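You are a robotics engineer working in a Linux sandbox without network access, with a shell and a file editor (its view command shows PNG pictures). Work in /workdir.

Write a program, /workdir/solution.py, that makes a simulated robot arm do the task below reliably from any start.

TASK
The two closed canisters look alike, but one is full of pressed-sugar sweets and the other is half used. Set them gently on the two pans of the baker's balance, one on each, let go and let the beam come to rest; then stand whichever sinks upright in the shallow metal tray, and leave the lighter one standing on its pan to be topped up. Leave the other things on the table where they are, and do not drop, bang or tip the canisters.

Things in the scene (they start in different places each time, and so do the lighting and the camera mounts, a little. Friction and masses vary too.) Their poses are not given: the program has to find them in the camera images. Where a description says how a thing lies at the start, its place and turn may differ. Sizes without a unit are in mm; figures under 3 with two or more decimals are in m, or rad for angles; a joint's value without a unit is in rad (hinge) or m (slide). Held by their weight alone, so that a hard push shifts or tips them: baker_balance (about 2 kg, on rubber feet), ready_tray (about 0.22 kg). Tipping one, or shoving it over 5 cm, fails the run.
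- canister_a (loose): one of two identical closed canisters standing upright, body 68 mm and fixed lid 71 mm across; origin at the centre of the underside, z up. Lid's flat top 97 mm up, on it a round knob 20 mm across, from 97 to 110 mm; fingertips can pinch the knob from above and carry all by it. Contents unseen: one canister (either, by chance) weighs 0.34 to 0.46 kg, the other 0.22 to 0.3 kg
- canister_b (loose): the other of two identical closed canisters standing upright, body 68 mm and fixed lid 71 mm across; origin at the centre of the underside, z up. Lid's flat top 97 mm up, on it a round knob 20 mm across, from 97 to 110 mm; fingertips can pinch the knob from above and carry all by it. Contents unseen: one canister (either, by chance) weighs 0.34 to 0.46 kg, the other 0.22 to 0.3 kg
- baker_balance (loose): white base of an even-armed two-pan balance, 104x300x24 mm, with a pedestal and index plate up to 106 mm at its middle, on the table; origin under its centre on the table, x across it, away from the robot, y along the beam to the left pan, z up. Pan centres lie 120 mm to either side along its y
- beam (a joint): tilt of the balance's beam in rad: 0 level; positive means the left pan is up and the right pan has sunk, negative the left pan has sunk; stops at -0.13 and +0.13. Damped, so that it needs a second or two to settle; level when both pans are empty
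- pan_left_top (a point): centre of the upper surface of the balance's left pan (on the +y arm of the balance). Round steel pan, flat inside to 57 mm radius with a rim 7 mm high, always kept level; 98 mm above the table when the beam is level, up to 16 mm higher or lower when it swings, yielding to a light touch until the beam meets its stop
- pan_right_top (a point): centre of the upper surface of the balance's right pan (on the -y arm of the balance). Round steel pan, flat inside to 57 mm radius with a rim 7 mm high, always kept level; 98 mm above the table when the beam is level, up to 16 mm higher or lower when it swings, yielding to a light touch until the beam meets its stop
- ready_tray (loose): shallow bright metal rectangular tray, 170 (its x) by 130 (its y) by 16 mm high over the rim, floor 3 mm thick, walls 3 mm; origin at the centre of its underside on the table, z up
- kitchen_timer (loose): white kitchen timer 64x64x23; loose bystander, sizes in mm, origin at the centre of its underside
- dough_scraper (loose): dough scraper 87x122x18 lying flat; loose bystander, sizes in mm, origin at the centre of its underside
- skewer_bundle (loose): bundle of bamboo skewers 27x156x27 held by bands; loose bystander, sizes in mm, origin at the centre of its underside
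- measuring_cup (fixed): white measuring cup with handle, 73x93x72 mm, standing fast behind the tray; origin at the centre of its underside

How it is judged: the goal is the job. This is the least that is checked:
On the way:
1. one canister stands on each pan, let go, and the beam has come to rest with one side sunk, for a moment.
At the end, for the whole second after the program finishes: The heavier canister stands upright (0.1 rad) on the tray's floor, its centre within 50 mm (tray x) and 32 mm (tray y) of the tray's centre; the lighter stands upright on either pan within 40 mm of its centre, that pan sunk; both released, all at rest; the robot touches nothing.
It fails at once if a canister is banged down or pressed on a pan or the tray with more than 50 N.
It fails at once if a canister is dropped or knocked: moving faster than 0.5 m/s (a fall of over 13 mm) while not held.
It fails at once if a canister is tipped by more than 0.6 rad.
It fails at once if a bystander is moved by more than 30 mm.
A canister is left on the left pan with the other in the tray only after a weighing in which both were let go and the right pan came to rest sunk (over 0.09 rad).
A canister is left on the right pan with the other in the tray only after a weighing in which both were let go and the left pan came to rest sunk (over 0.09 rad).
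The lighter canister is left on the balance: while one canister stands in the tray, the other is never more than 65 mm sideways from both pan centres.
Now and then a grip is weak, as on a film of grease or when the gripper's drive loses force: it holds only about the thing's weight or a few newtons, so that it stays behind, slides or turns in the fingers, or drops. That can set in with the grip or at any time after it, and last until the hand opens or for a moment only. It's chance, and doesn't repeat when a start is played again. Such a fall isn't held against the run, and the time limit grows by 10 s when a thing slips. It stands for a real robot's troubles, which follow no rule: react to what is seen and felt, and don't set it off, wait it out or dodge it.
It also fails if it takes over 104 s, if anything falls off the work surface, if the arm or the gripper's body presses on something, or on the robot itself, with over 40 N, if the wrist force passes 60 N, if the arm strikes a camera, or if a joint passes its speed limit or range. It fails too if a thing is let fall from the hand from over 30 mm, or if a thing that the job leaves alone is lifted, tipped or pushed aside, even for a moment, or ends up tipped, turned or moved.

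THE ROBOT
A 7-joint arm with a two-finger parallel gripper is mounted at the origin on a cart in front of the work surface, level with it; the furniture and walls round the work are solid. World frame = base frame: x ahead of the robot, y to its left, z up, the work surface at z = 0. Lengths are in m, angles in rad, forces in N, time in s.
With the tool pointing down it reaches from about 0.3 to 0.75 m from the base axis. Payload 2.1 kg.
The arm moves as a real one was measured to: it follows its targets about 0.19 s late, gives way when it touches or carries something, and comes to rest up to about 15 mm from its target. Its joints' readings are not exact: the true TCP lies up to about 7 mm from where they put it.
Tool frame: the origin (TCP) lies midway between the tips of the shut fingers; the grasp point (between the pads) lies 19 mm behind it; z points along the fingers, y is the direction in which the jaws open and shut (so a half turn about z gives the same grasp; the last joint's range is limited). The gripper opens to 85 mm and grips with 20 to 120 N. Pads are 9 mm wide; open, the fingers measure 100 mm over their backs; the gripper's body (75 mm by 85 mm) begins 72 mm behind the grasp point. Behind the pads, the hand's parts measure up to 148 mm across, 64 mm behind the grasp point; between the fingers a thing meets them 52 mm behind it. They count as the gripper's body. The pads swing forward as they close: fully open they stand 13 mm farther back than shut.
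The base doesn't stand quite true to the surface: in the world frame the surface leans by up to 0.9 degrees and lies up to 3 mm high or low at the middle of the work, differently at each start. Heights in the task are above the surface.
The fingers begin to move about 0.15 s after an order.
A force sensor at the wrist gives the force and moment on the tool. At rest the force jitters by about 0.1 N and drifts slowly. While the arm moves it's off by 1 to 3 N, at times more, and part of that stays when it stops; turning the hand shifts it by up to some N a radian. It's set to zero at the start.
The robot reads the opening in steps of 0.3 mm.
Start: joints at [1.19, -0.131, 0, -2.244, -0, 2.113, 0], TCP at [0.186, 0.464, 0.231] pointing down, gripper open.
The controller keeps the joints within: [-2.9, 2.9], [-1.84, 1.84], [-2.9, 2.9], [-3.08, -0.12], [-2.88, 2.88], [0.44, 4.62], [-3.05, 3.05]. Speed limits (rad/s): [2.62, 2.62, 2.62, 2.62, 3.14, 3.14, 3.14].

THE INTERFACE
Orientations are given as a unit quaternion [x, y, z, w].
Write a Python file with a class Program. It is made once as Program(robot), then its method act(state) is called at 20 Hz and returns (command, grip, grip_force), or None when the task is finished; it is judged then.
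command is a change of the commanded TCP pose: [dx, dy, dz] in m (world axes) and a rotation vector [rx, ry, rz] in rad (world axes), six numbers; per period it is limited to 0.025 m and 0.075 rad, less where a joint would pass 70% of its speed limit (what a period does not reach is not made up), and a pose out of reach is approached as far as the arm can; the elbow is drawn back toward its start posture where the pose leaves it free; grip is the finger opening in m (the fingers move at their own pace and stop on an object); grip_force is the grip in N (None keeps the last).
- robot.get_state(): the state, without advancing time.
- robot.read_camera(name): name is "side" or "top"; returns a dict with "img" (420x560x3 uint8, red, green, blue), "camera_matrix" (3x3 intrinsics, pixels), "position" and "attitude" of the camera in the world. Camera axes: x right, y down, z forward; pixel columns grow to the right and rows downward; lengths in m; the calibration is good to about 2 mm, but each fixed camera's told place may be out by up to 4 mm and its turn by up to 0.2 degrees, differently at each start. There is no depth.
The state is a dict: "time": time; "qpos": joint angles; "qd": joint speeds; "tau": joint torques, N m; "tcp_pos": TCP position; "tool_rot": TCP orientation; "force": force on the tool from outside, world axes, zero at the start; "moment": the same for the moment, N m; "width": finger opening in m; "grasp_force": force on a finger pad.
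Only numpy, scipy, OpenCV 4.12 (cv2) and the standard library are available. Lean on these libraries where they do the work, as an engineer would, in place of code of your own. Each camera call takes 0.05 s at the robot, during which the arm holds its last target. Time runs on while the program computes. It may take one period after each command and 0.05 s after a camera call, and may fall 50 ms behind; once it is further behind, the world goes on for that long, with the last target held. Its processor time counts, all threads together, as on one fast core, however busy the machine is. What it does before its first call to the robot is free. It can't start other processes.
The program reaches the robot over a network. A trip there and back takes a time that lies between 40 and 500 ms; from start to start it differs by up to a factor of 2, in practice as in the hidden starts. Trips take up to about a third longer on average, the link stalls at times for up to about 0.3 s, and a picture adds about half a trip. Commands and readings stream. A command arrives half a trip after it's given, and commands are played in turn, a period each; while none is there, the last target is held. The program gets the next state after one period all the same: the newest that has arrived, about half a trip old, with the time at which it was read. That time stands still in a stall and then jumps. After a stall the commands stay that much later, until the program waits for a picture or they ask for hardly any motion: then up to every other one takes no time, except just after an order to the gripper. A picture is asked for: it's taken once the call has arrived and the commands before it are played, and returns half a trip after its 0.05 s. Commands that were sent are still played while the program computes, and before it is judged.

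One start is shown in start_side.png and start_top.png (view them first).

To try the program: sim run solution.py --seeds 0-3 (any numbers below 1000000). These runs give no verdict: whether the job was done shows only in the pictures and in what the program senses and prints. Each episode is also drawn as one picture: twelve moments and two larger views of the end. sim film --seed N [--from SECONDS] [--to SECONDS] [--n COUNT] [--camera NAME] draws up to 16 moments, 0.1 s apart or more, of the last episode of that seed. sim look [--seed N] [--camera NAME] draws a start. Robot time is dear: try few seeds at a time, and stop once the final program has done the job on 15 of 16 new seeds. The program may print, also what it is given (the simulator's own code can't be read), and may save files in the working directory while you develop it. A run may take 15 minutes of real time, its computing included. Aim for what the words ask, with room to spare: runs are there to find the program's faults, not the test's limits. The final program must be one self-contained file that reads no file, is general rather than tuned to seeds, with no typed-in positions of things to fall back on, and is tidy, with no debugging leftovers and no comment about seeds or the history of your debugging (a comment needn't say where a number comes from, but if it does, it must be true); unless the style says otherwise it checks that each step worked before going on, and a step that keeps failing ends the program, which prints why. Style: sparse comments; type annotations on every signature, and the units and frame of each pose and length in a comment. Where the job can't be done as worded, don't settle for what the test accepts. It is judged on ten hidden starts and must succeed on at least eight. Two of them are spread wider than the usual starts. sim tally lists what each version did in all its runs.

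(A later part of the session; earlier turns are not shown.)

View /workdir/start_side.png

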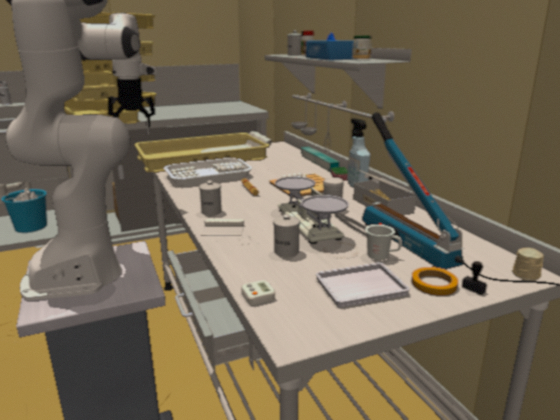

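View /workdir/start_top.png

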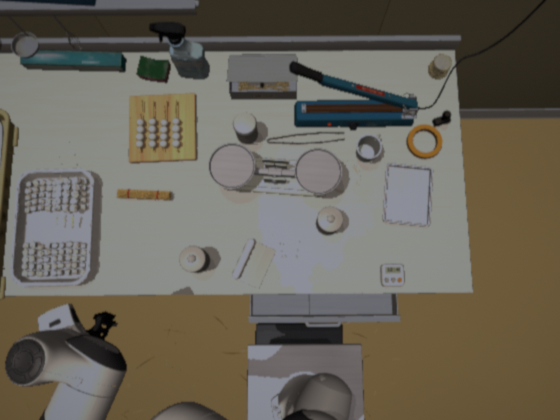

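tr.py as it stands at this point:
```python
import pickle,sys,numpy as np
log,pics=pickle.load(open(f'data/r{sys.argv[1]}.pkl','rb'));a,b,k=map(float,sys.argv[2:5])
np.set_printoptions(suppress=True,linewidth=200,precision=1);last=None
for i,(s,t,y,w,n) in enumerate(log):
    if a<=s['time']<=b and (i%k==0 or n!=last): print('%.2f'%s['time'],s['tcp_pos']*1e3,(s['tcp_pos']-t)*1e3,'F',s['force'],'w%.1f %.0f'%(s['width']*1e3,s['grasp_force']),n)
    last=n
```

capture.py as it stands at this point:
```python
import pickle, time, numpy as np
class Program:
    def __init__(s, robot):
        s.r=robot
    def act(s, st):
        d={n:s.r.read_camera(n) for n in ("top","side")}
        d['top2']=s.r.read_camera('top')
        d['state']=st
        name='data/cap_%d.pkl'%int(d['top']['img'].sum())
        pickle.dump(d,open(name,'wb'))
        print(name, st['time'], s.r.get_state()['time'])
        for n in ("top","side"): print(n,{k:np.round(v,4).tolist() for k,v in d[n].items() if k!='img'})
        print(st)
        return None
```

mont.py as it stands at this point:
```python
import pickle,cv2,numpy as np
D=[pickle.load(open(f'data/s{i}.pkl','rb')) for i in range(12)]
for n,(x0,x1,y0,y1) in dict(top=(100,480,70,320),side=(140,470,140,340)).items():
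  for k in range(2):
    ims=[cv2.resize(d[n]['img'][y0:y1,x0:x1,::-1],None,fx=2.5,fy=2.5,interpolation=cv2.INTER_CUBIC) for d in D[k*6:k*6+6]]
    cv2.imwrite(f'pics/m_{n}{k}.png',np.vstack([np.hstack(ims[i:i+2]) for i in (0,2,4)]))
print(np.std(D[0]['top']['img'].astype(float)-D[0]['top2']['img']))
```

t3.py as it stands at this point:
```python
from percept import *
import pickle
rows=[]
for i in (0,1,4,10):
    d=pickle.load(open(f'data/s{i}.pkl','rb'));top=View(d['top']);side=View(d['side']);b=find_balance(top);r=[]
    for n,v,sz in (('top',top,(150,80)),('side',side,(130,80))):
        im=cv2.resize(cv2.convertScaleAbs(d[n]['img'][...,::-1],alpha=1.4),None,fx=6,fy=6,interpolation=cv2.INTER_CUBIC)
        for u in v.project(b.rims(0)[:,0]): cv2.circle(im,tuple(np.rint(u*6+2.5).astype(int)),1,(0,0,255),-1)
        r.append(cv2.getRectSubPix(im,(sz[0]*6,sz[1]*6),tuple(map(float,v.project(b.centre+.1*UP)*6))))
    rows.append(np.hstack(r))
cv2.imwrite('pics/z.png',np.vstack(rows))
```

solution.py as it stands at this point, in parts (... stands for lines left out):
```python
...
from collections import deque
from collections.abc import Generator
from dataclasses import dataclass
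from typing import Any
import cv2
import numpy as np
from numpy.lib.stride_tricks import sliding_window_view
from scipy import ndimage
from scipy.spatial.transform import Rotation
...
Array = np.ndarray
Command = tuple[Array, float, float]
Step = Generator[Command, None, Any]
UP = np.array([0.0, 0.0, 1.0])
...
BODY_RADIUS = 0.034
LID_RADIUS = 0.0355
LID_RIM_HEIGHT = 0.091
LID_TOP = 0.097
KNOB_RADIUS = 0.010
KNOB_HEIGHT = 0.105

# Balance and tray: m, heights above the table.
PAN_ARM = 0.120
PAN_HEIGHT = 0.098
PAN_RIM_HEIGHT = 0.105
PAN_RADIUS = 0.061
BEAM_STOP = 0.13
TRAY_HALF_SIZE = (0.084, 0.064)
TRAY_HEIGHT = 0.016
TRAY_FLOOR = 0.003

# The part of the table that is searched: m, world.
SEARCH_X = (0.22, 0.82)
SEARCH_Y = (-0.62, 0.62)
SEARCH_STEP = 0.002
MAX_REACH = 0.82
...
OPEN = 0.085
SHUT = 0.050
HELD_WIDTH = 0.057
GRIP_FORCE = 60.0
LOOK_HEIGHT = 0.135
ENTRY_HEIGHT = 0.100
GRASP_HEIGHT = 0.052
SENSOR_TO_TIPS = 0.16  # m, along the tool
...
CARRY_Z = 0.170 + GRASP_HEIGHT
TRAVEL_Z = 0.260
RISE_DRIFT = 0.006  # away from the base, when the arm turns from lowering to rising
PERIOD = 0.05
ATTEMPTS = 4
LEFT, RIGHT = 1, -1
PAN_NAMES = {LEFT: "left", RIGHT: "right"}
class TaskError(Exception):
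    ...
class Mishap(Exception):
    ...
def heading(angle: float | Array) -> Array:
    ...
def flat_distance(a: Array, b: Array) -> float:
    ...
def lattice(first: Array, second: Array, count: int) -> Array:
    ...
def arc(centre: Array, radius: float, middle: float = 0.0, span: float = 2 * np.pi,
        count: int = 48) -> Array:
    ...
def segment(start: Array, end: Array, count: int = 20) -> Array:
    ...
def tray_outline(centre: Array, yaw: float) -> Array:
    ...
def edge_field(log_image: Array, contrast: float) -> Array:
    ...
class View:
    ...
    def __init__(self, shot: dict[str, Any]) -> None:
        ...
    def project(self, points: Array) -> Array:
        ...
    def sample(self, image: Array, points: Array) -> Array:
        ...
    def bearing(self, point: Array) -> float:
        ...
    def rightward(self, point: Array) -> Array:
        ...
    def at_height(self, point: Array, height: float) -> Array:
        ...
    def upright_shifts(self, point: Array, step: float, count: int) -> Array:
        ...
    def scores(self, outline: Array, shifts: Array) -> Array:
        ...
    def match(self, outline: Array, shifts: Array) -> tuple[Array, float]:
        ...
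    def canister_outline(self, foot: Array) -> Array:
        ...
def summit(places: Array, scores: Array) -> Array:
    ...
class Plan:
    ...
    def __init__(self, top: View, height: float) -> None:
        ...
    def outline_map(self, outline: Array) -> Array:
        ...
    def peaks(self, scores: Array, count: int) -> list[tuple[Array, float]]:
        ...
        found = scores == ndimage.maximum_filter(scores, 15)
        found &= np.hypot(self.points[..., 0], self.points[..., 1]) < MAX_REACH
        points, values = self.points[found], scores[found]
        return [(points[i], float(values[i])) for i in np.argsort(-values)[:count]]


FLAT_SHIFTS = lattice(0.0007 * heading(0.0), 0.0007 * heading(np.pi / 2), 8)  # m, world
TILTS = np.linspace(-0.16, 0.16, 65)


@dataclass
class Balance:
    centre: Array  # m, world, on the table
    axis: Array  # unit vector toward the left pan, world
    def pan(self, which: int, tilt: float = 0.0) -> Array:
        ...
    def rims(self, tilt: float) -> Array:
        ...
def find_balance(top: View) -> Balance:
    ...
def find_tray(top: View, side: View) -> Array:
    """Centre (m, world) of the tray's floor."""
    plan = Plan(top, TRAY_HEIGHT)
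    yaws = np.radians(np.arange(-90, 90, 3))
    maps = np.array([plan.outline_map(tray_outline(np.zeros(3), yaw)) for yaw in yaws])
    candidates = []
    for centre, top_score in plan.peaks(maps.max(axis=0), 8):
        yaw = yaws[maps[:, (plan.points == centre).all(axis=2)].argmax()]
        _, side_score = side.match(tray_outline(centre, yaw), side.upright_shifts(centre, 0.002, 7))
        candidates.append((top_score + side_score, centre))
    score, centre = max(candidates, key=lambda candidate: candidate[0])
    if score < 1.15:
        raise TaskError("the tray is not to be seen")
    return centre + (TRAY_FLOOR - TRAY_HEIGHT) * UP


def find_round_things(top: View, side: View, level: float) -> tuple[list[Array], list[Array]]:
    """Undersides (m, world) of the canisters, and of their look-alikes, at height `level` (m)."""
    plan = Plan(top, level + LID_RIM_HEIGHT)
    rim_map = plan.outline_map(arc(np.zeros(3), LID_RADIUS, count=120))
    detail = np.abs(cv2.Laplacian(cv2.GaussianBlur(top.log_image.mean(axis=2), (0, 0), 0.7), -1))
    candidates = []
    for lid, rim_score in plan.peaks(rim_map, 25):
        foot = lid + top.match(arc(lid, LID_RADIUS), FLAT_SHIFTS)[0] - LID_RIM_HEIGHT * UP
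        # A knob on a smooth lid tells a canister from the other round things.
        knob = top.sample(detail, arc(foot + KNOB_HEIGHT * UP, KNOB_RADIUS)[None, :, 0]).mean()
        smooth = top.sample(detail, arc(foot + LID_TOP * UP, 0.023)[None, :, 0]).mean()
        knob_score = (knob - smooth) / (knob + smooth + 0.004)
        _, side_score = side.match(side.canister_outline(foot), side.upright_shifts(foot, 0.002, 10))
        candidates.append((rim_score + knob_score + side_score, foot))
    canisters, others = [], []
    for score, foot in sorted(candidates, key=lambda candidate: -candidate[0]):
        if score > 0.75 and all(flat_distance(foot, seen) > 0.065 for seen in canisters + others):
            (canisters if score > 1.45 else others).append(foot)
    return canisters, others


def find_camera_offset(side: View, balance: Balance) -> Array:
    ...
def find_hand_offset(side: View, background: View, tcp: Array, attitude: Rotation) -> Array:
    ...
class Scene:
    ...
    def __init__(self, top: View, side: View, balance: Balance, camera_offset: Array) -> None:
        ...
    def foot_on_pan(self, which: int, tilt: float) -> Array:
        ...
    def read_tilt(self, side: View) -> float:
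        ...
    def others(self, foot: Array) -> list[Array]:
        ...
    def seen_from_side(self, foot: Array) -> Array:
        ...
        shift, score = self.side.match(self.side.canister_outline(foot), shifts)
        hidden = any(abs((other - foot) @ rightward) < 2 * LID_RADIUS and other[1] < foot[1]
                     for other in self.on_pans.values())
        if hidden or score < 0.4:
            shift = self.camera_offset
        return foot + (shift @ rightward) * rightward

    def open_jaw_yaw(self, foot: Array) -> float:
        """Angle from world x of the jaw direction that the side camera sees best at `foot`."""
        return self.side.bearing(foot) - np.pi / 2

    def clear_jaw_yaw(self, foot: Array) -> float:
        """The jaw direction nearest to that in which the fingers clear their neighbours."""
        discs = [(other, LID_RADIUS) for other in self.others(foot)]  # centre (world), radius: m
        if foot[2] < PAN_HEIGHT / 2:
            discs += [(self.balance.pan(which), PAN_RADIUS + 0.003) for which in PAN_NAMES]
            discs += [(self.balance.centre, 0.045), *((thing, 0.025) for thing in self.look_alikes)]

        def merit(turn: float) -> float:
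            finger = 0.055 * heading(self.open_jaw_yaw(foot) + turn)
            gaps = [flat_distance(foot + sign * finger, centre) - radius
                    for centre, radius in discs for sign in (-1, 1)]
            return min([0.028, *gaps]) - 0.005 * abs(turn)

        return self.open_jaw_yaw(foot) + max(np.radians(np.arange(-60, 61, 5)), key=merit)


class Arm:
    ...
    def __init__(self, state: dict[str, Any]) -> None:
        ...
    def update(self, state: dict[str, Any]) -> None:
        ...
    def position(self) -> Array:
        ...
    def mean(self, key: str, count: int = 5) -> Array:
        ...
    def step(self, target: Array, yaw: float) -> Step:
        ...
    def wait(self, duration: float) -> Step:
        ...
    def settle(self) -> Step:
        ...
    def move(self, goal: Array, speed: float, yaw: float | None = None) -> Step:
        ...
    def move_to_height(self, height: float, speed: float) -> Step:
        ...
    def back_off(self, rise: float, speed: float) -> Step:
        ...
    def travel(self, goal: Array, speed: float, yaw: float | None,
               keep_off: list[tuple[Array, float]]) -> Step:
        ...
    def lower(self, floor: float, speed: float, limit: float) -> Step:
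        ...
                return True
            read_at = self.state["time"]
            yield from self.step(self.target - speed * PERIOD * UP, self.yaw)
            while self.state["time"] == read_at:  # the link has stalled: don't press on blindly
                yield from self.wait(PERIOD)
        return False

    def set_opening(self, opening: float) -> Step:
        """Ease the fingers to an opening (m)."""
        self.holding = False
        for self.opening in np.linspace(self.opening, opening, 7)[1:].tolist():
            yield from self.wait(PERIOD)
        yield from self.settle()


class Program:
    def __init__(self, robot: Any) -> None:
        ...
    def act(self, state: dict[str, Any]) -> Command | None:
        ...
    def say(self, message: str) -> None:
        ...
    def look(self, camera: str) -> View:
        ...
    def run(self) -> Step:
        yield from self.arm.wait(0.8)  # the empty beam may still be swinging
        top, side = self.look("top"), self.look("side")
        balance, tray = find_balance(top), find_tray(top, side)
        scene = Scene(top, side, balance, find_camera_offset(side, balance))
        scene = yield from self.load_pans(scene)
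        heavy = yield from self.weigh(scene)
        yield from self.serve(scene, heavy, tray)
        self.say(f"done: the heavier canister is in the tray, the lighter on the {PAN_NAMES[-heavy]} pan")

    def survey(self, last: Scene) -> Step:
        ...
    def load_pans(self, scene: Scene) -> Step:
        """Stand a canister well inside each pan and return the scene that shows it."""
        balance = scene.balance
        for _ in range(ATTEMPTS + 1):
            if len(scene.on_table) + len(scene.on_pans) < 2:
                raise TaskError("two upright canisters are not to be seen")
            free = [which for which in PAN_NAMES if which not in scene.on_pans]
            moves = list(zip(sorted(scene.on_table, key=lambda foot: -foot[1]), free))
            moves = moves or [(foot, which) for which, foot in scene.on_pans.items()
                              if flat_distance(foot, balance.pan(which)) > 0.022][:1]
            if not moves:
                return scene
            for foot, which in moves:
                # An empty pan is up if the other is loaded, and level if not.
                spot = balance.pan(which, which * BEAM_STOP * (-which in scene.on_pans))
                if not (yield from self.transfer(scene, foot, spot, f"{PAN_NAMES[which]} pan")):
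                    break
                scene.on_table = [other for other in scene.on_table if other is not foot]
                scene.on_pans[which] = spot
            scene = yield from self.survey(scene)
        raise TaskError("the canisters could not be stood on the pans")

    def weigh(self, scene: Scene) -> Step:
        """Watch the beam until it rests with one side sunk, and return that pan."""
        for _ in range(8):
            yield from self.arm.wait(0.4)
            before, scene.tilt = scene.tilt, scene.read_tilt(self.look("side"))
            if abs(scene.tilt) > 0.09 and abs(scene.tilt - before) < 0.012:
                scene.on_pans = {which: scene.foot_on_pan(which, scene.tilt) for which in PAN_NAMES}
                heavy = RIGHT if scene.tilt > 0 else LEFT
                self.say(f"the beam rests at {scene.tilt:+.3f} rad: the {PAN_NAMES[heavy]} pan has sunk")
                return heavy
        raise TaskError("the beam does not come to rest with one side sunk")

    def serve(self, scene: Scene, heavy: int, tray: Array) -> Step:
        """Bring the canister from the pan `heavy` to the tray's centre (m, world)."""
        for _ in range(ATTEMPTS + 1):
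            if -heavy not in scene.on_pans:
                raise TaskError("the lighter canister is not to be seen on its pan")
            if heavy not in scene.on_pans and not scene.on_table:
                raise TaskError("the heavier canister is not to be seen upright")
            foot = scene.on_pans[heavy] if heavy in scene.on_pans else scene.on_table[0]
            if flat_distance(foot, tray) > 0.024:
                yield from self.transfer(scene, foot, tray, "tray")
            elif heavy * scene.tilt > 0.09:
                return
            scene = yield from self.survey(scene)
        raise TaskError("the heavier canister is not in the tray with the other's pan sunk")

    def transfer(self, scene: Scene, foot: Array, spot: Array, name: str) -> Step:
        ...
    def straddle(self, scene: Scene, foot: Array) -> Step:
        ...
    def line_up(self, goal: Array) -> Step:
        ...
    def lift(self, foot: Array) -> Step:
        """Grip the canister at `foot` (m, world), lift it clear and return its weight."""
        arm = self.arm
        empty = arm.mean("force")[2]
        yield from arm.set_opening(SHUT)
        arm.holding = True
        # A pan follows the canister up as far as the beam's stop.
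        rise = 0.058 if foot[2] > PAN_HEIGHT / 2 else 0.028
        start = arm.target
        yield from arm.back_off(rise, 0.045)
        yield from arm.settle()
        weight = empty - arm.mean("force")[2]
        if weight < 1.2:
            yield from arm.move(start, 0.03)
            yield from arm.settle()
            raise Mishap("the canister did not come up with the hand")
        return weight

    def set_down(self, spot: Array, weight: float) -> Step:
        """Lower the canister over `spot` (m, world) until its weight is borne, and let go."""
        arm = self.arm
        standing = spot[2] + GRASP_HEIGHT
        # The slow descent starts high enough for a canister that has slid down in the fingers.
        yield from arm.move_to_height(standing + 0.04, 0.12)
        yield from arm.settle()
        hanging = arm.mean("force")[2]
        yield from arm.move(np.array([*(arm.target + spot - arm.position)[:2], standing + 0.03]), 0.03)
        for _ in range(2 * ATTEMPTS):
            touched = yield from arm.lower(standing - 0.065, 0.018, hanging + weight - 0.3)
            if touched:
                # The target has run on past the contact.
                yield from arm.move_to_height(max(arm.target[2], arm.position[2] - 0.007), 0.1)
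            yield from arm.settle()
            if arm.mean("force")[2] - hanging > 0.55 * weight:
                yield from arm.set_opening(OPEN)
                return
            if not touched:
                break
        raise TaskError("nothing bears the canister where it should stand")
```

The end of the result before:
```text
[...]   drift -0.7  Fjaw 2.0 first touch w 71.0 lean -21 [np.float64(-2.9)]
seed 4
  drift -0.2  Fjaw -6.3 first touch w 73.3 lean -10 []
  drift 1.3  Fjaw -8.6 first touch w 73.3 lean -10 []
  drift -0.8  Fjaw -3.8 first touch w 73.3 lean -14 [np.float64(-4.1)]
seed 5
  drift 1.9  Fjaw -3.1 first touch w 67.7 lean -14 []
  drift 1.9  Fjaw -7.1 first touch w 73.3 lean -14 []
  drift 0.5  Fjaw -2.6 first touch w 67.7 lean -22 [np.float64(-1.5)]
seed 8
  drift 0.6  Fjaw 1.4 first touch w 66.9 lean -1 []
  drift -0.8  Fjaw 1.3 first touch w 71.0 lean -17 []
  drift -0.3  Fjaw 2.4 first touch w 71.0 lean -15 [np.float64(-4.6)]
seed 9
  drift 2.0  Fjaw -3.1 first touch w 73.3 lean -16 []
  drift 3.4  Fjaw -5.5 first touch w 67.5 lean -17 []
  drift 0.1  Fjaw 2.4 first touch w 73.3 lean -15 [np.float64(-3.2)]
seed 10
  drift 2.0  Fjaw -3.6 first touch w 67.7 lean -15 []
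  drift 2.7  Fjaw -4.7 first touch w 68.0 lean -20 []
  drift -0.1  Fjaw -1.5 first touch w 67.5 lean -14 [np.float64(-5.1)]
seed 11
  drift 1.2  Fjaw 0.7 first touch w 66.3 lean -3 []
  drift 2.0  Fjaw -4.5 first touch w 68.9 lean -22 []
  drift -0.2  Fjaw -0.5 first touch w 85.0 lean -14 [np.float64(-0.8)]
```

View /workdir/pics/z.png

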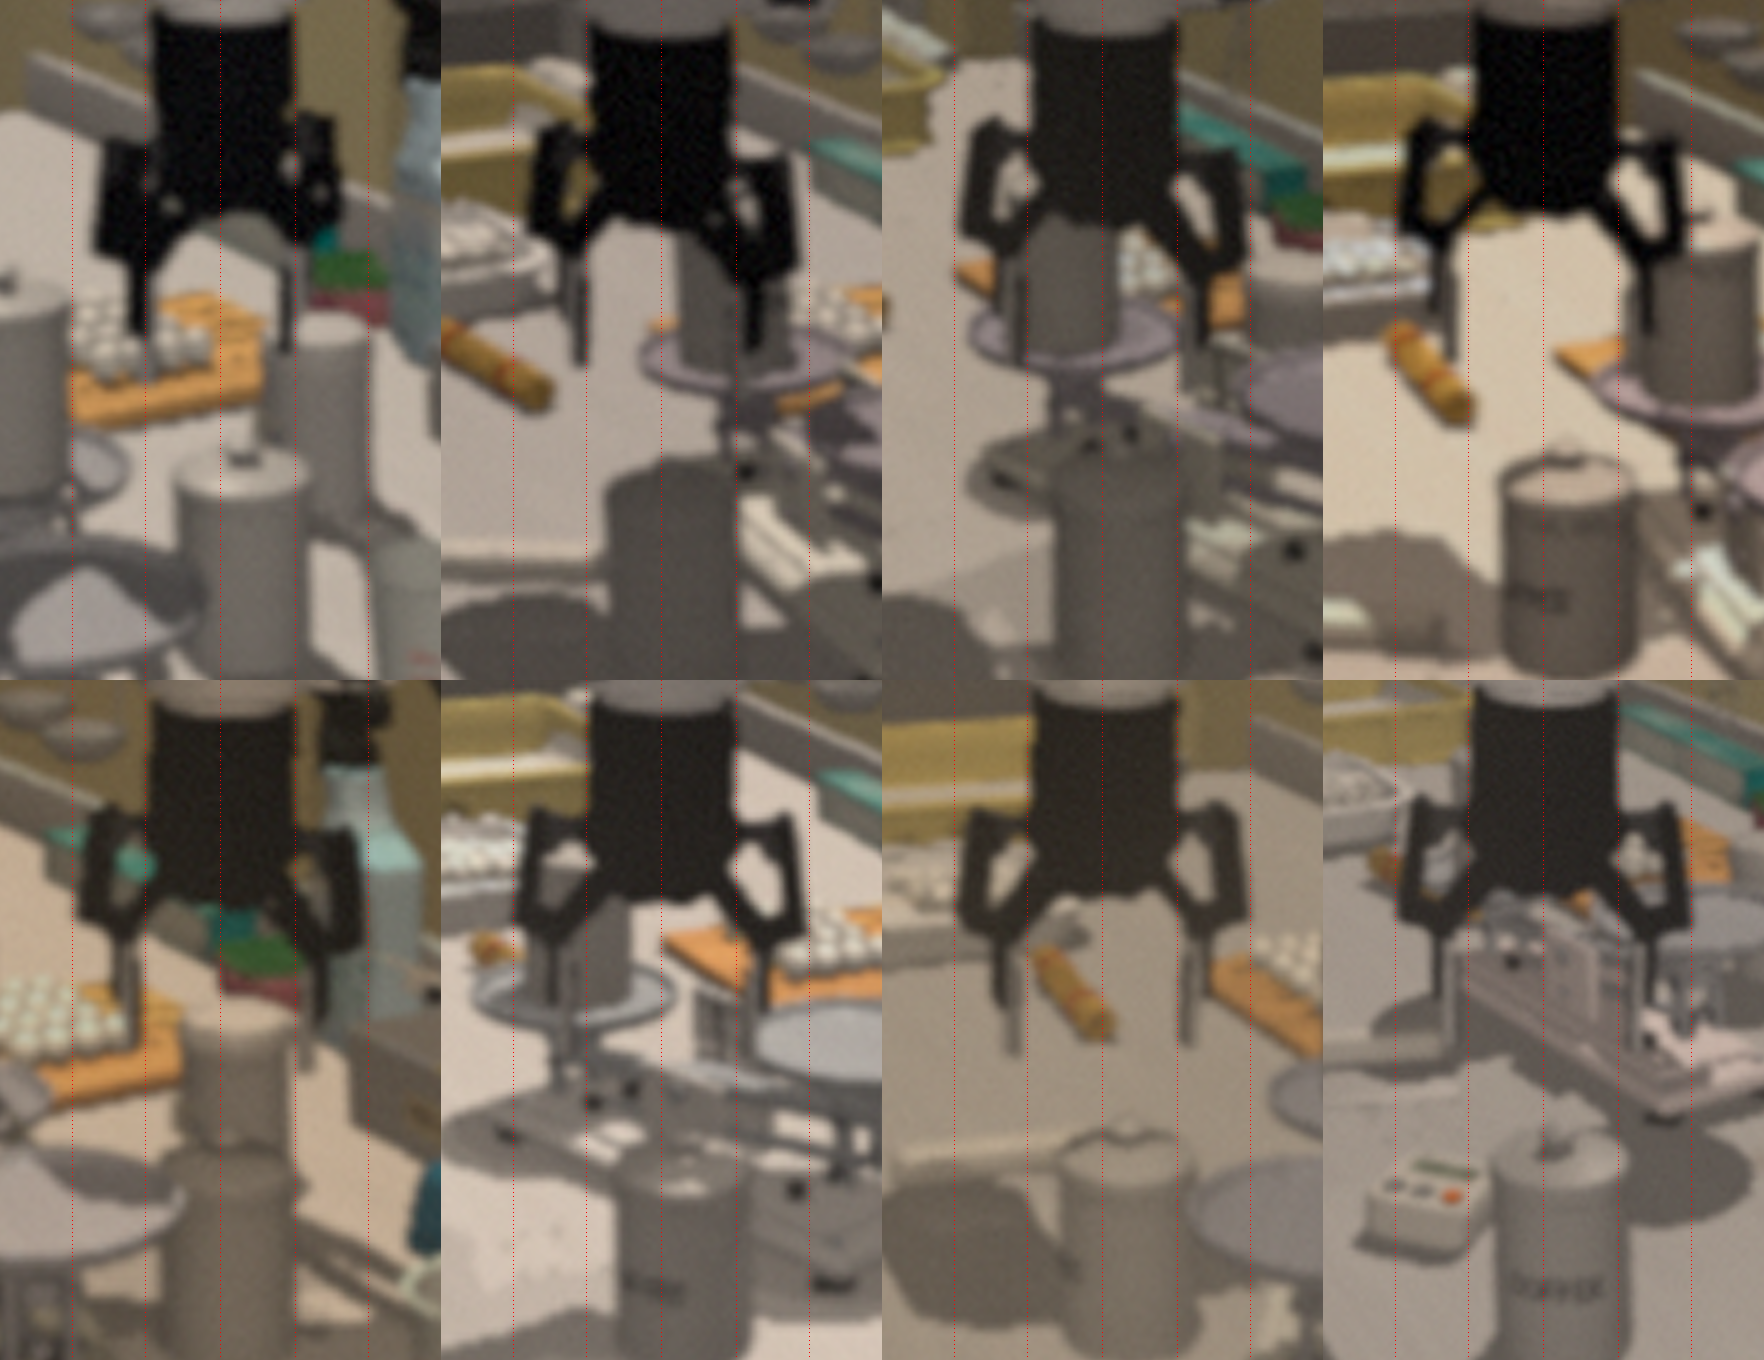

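```bash
cd /workdir; python3 tr.py 4 57.5 59.8 3; python3 - <<'E'
s=open('solution.py').read()
def r(a,b):
    global s
    assert a in s,a
    s=s.replace(a,b)
r("        yield from self.arm.wait(0.8)  # the empty beam may still be swinging\n","")
r("TILTS = np.linspace(-0.16, 0.16, 65)","TILTS = np.linspace(-0.18, 0.18, 73)")
r("BEAM_STOP = 0.13\n","BEAM_STOP = 0.13  # rad\nSUNK_TILT = 0.085  # rad as seen, with room for the table's lean and the fit's error\n")
r("scene.tilt) > 0.09","scene.tilt) > SUNK_TILT");r("scene.tilt > 0.09","scene.tilt > SUNK_TILT")
r('''                # An empty pan is up if the other is loaded, and level if not.
                spot = balance.pan(which, which * BEAM_STOP * (-which in scene.on_pans))
''','''                spot = balance.pan(which, which * BEAM_STOP if -which in scene.on_pans else scene.tilt)
''')
r('''    def set_opening(self, opening: float) -> Step:''','''    def set_opening(self, opening: float, duration: float = 0.4) -> Step:''')
r('''        for self.opening in np.linspace(self.opening, opening, 7)[1:].tolist():
''','''        for value in np.linspace(self.opening, opening, round(duration / PERIOD)):
            self.opening = float(value)
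''')
a=s.index("        empty = arm.mean");b=s.index("    def set_down")
s=s[:a]+'''        start = arm.target
        # A pan follows the canister up as far as the beam's stop.
        rise = 0.058 if foot[2] > PAN_HEIGHT / 2 else 0.028
        for _ in range(2):
            empty = arm.mean("force")[2]
            yield from arm.set_opening(SHUT, 1.0)
            if arm.state["width"] < HELD_WIDTH:
                raise Mishap("the fingers closed on nothing")
            yield from arm.back_off(rise, 0.045)
            yield from arm.settle()
            if arm.state["width"] < HELD_WIDTH:
                break
            weight = empty - arm.mean("force")[2]
            if weight > 1.3 and arm.mean("grasp_force") > GRIP_FORCE / 2:
                arm.holding = True
                return weight
            self.say("the grip is weak; taking hold again")
            yield from arm.move(start, 0.025)
            yield from arm.settle()
            yield from arm.set_opening(OPEN)
        raise Mishap("the canister did not come up with the hand")

'''+s[b:]
r("open_jaw_yaw","plain_jaw_yaw")
r("The jaw direction nearest to that in which the fingers clear their neighbours.","The plain jaw direction at `foot` (m, world), turned to clear the neighbours.")
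open('solution.py','w').write(s)
E
sim run capture.py --seeds 20-49 > cap.log;  i=20; for f in $(grep -o 'data/cap_[0-9]*.pkl' cap.log); do mv $f data/s$i.pkl; i=$((i+1)); done
cat > t4.py <<'E'
import pickle
src=open('solution.py').read().replace("    canisters, others = [], []\n","    canisters, others = [], []\n    print(np.round(sorted([c[0] for c in candidates])[::-1][:3],2),end=' ')\n").replace("    if score < 1.15","    print('tray',np.round(sorted([c[0] for c in candidates])[::-1][:2],2),end=' ')\n    if score < 1.15")
exec(src);ims=[]
for i in range(20,50):
    d=pickle.load(open(f'data/s{i}.pkl','rb'));top=View(d['top']);side=View(d['side']);print(i,end=' ');im=d['top']['img'].copy()
    try:
        b=find_balance(top);t=find_tray(top,side);co=find_camera_offset(side,b);sc=Scene(top,side,b,co)
        print('tilt %.2f co %.1f'%(sc.tilt,co@side.rightward(b.centre)*1e3),len(sc.on_pans),[('%.1f turn %.2f r %.2f'%((sc.seen_from_side(f)-f)@side.rightward(f)*1e3,sc.clear_jaw_yaw(f)-sc.plain_jaw_yaw(f),np.hypot(*f[:2]))) for f in sc.on_table])
        P=lambda p:tuple(np.rint(top.project(p)).astype(int))
        for p in (t,b.pan(1),b.pan(-1)): cv2.circle(im,P(p),2,(255,0,0),-1)
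        for f in sc.on_table: h=.055*heading(sc.clear_jaw_yaw(f));cv2.line(im,P(f+.09*UP+h),P(f+.09*UP-h),(255,0,0))
    except TaskError as e: print(e)
    ims.append(im[80:320,110:490])
cv2.imwrite('pics/z.png',np.vstack([np.hstack(ims[i:i+5]) for i in range(0,30,5)])[...,::-1])
E
python3 t4.py
```

View /workdir/pics/z.png

```text
57.60 [ 540.5 -376.3   56.2] [ 3.4 -0.8  1.8] F [-0.3  0.3  0. ] w79.4 0 set_down/set_opening/settle
57.75 [ 540.6 -376.9   55.3] [ 3.5 -1.4  0.9] F [ 0.   0.5 -0. ] w85.0 0 set_down/set_opening/settle
57.90 [ 540.6 -377.2   55.3] [ 3.5 -1.6  0.9] F [-0.1  0.4 -0. ] w85.0 0 set_down/set_opening/settle
58.05 [ 540.7 -377.1   55.3] [ 3.9 -1.8 -0.2] F [0.  0.5 0.1] w85.0 0 back_off/move
58.20 [ 540.7 -377.1   55.3] [ 7.2 -4.1 -9.5] F [-0.1  0.5 -0. ] w85.0 0 back_off/move
58.35 [ 540.7 -377.1   55.3] [  8.5  -5.  -14.2] F [0.1 0.6 0.2] w85.0 0 back_off/move
58.50 [ 541.1 -377.5   56.6] [  8.9  -5.4 -24.7] F [-0.2  0.4 -0.2] w85.0 0 back_off/move
58.65 [ 542.8 -378.6   61.5] [ 10.6  -6.5 -33.9] F [-0.3  0.4 -0.3] w85.0 0 back_off/move
58.80 [ 545.5 -380.4   70.5] [ 13.3  -8.3 -30.3] F [-0.5  0.5 -0.2] w85.0 0 move_to_height/move
58.95 [ 546.2 -380.6   83.7] [ 14.   -8.5 -36. ] F [-0.6  0.2 -0.2] w85.0 0 move_to_height/move
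59.10 [ 546.  -380.3   94.8] [ 13.8  -8.1 -58.5] F [ 0.1  0.6 -0.2] w85.0 0 move_to_height/move
59.25 [ 544.3 -379.   107.3] [ 12.1  -6.9 -85.7] F [-0.9  0.6 -1.2] w85.0 0 move_to_height/move
59.40 [ 543.9 -378.3  134.7] [ 11.7  -6.1 -95. ] F [-1.3  0.9 -1.8] w85.0 0 move_to_height/move
59.55 [ 544.3 -378.   176. ] [ 12.1  -5.9 -78.5] F [-0.   0.6 -0.6] w85.0 0 move_to_height/move
59.70 [ 543.5 -377.2  218.5] [ 11.7  -6.  -41.5] F [0.6 1.3 0.8] w85.0 0 survey/travel/move
20 tray [1.41 1.03] [1.31 1.19 0.86] [1.65 1.38 1.18] tilt -0.06 co 4.0 0 ['0.3 turn 0.35 r 0.55']
21 tray [1.8  1.34] [1.84 1.67 0.81] [2.4  2.13 1.55] tilt -0.08 co -2.1 0 ['-6.2 turn 0.00 r 0.46', '-6.3 turn 0.00 r 0.64']
22 tray [1.73 1.15] [1.6  1.48 0.8 ] [2.25 2.01 1.12] tilt 0.00 co 2.5 0 ['-2.6 turn 0.00 r 0.49', '-1.6 turn 0.00 r 0.63']
23 tray [1.5  1.12] [1.2  1.18 0.89] [1.93 1.93 1.26] tilt 0.07 co -6.8 0 ['-3.8 turn 0.00 r 0.60', '-2.3 turn 0.00 r 0.54']
24 tray [1.54 1.34] [1.69 1.02 0.98] [2.14 1.72 1.31] tilt -0.00 co 3.0 0 ['6.1 turn 0.00 r 0.56', '3.0 turn 0.00 r 0.71']
25 tray [1.54 1.15] [1.12 0.87 0.86] [1.73 1.68 1.05] tilt 0.01 co 1.5 0 ['1.6 turn 0.17 r 0.50', '1.5 turn 0.00 r 0.64']
26 tray [1.59 1.25] [1.58 1.49 0.93] [2.33 2.11 1.5 ] tilt 0.07 co 10.3 0 ['4.1 turn 0.00 r 0.59', '3.9 turn -0.52 r 0.51']
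27 tray [1.75 1.16] [1.68 1.52 0.96] [2.31 2.22 1.  ] tilt -0.01 co -0.1 0 ['-3.2 turn 0.00 r 0.49', '1.5 turn 0.00 r 0.64']
28 tray [1.8  1.08] [1.64 1.4  1.09] [2.23 2.14 1.38] tilt 0.03 co -5.4 0 ['-0.3 turn 0.00 r 0.61', '-1.5 turn 0.00 r 0.47']
29 tray [1.67 1.01] [1.31 1.11 0.99] [2.35 2.33 1.18] tilt -0.05 co 5.6 0 ['1.8 turn 0.00 r 0.46', '4.5 turn 0.00 r 0.54']
30 tray [1.58 1.24] [1.57 1.14 1.03] [2.16 1.95 1.17] tilt 0.06 co 8.2 0 ['6.1 turn 0.00 r 0.58', '3.2 turn -0.09 r 0.47']
31 tray [1.78 0.92] [1.69 1.62 1.38] [2.3  2.   1.34] tilt 0.03 co -4.7 0 ['-8.2 turn 0.00 r 0.43', '-4.7 turn 0.00 r 0.60']
32 tray [1.68 0.99] [1.78 1.14 0.91] [2.34 2.29 1.34] tilt -0.00 co -4.0 0 ['-1.3 turn 0.00 r 0.47', '-0.1 turn 0.44 r 0.66']
33 tray [1.65 1.05] [1.01 0.82 0.82] [2.3  2.22 1.37] tilt -0.04 co -1.8 0 ['-4.0 turn 0.00 r 0.52', '-3.0 turn -0.26 r 0.58']
34 tray [1.74 1.16] [1.63 1.4  0.92] [2.37 1.87 1.31] tilt 0.03 co 2.7 0 ['1.7 turn 0.00 r 0.68', '2.7 turn 0.00 r 0.55']
35 tray [1.57 1.11] [1.7  1.54 1.01] [2.2  1.53 1.26] tilt -0.02 co -0.1 0 ['-2.2 turn 0.00 r 0.55', '-0.1 turn 0.00 r 0.70']
36 tray [1.77 1.32] [1.6  1.43 0.81] [2.43 2.25 1.11] tilt -0.01 co -1.3 0 ['1.4 turn 0.26 r 0.50', '1.5 turn 0.00 r 0.52']
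37 tray [1.6  0.93] [1.16 1.15 0.87] [2.37 2.33 1.33] tilt 0.08 co -1.5 0 ['-1.6 turn 0.00 r 0.53', '-2.0 turn 0.00 r 0.54']
38 tray [1.84 1.44] [1.88 1.65 0.88] [2.44 2.22 1.44] tilt -0.05 co 5.9 0 ['5.9 turn -0.17 r 0.45', '3.7 turn 0.00 r 0.69']
39 tray [1.57 1.06] [1.63 1.41 1.09] [2.37 2.12 1.28] tilt -0.01 co -0.2 0 ['0.2 turn 0.00 r 0.53', '0.8 turn 0.61 r 0.71']
40 tray [1.76 1.27] [1.54 1.38 0.88] [2.25 2.11 1.44] tilt -0.01 co 7.1 0 ['5.0 turn 0.00 r 0.50', '4.3 turn 0.00 r 0.47']
41 tray [1.74 1.16] [1.53 1.42 0.95] [2.37 2.32 1.41] tilt -0.06 co 4.5 0 ['1.3 turn 0.00 r 0.46', '1.6 turn 0.00 r 0.51']
42 tray [1.81 1.2 ] [1.6  1.16 1.1 ] [2.26 1.88 1.19] tilt 0.08 co 0.8 0 ['-1.1 turn 0.44 r 0.48', '0.8 turn 0.00 r 0.60']
43 tray [1.73 1.07] [1.6  1.52 0.77] [2.41 2.35 1.38] tilt 0.07 co 6.2 0 ['4.7 turn 0.00 r 0.43', '8.8 turn 0.00 r 0.55']
44 tray [1.69 1.32] [1.47 1.45 0.74] [2.01 1.89 1.08] tilt 0.00 co -2.7 0 ['-0.6 turn 0.17 r 0.45', '-2.6 turn 0.00 r 0.66']
45 tray [1.63 1.26] [1.05 0.95 0.86] [2.06 1.79 0.92] tilt -0.07 co -10.5 0 ['-12.1 turn 0.00 r 0.48', '-11.8 turn 0.00 r 0.49']
46 tray [1.74 0.95] [1.19 1.   0.97] [2.24 2.2  1.34] tilt -0.06 co -8.7 0 ['-5.2 turn -0.44 r 0.48', '-6.3 turn 0.00 r 0.55']
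47 tray [1.76 1.05] [1.74 1.58 1.04] [2.33 1.73 1.42] tilt -0.06 co -4.4 0 ['-5.6 turn 0.00 r 0.44', '-4.4 turn 0.00 r 0.71']
48 tray [1.84 1.08] [1.53 1.52 0.97] [2.34 2.25 1.28] tilt -0.01 co -4.1 0 ['-4.0 turn 0.00 r 0.46', '-4.9 turn 0.00 r 0.60']
49 tray [1.71 0.96] [1.54 0.99 0.92] [2.3  2.11 1.28] tilt -0.04 co 1.7 0 ['0.3 turn 0.00 r 0.58', '2.8 turn -0.17 r 0.65']
```

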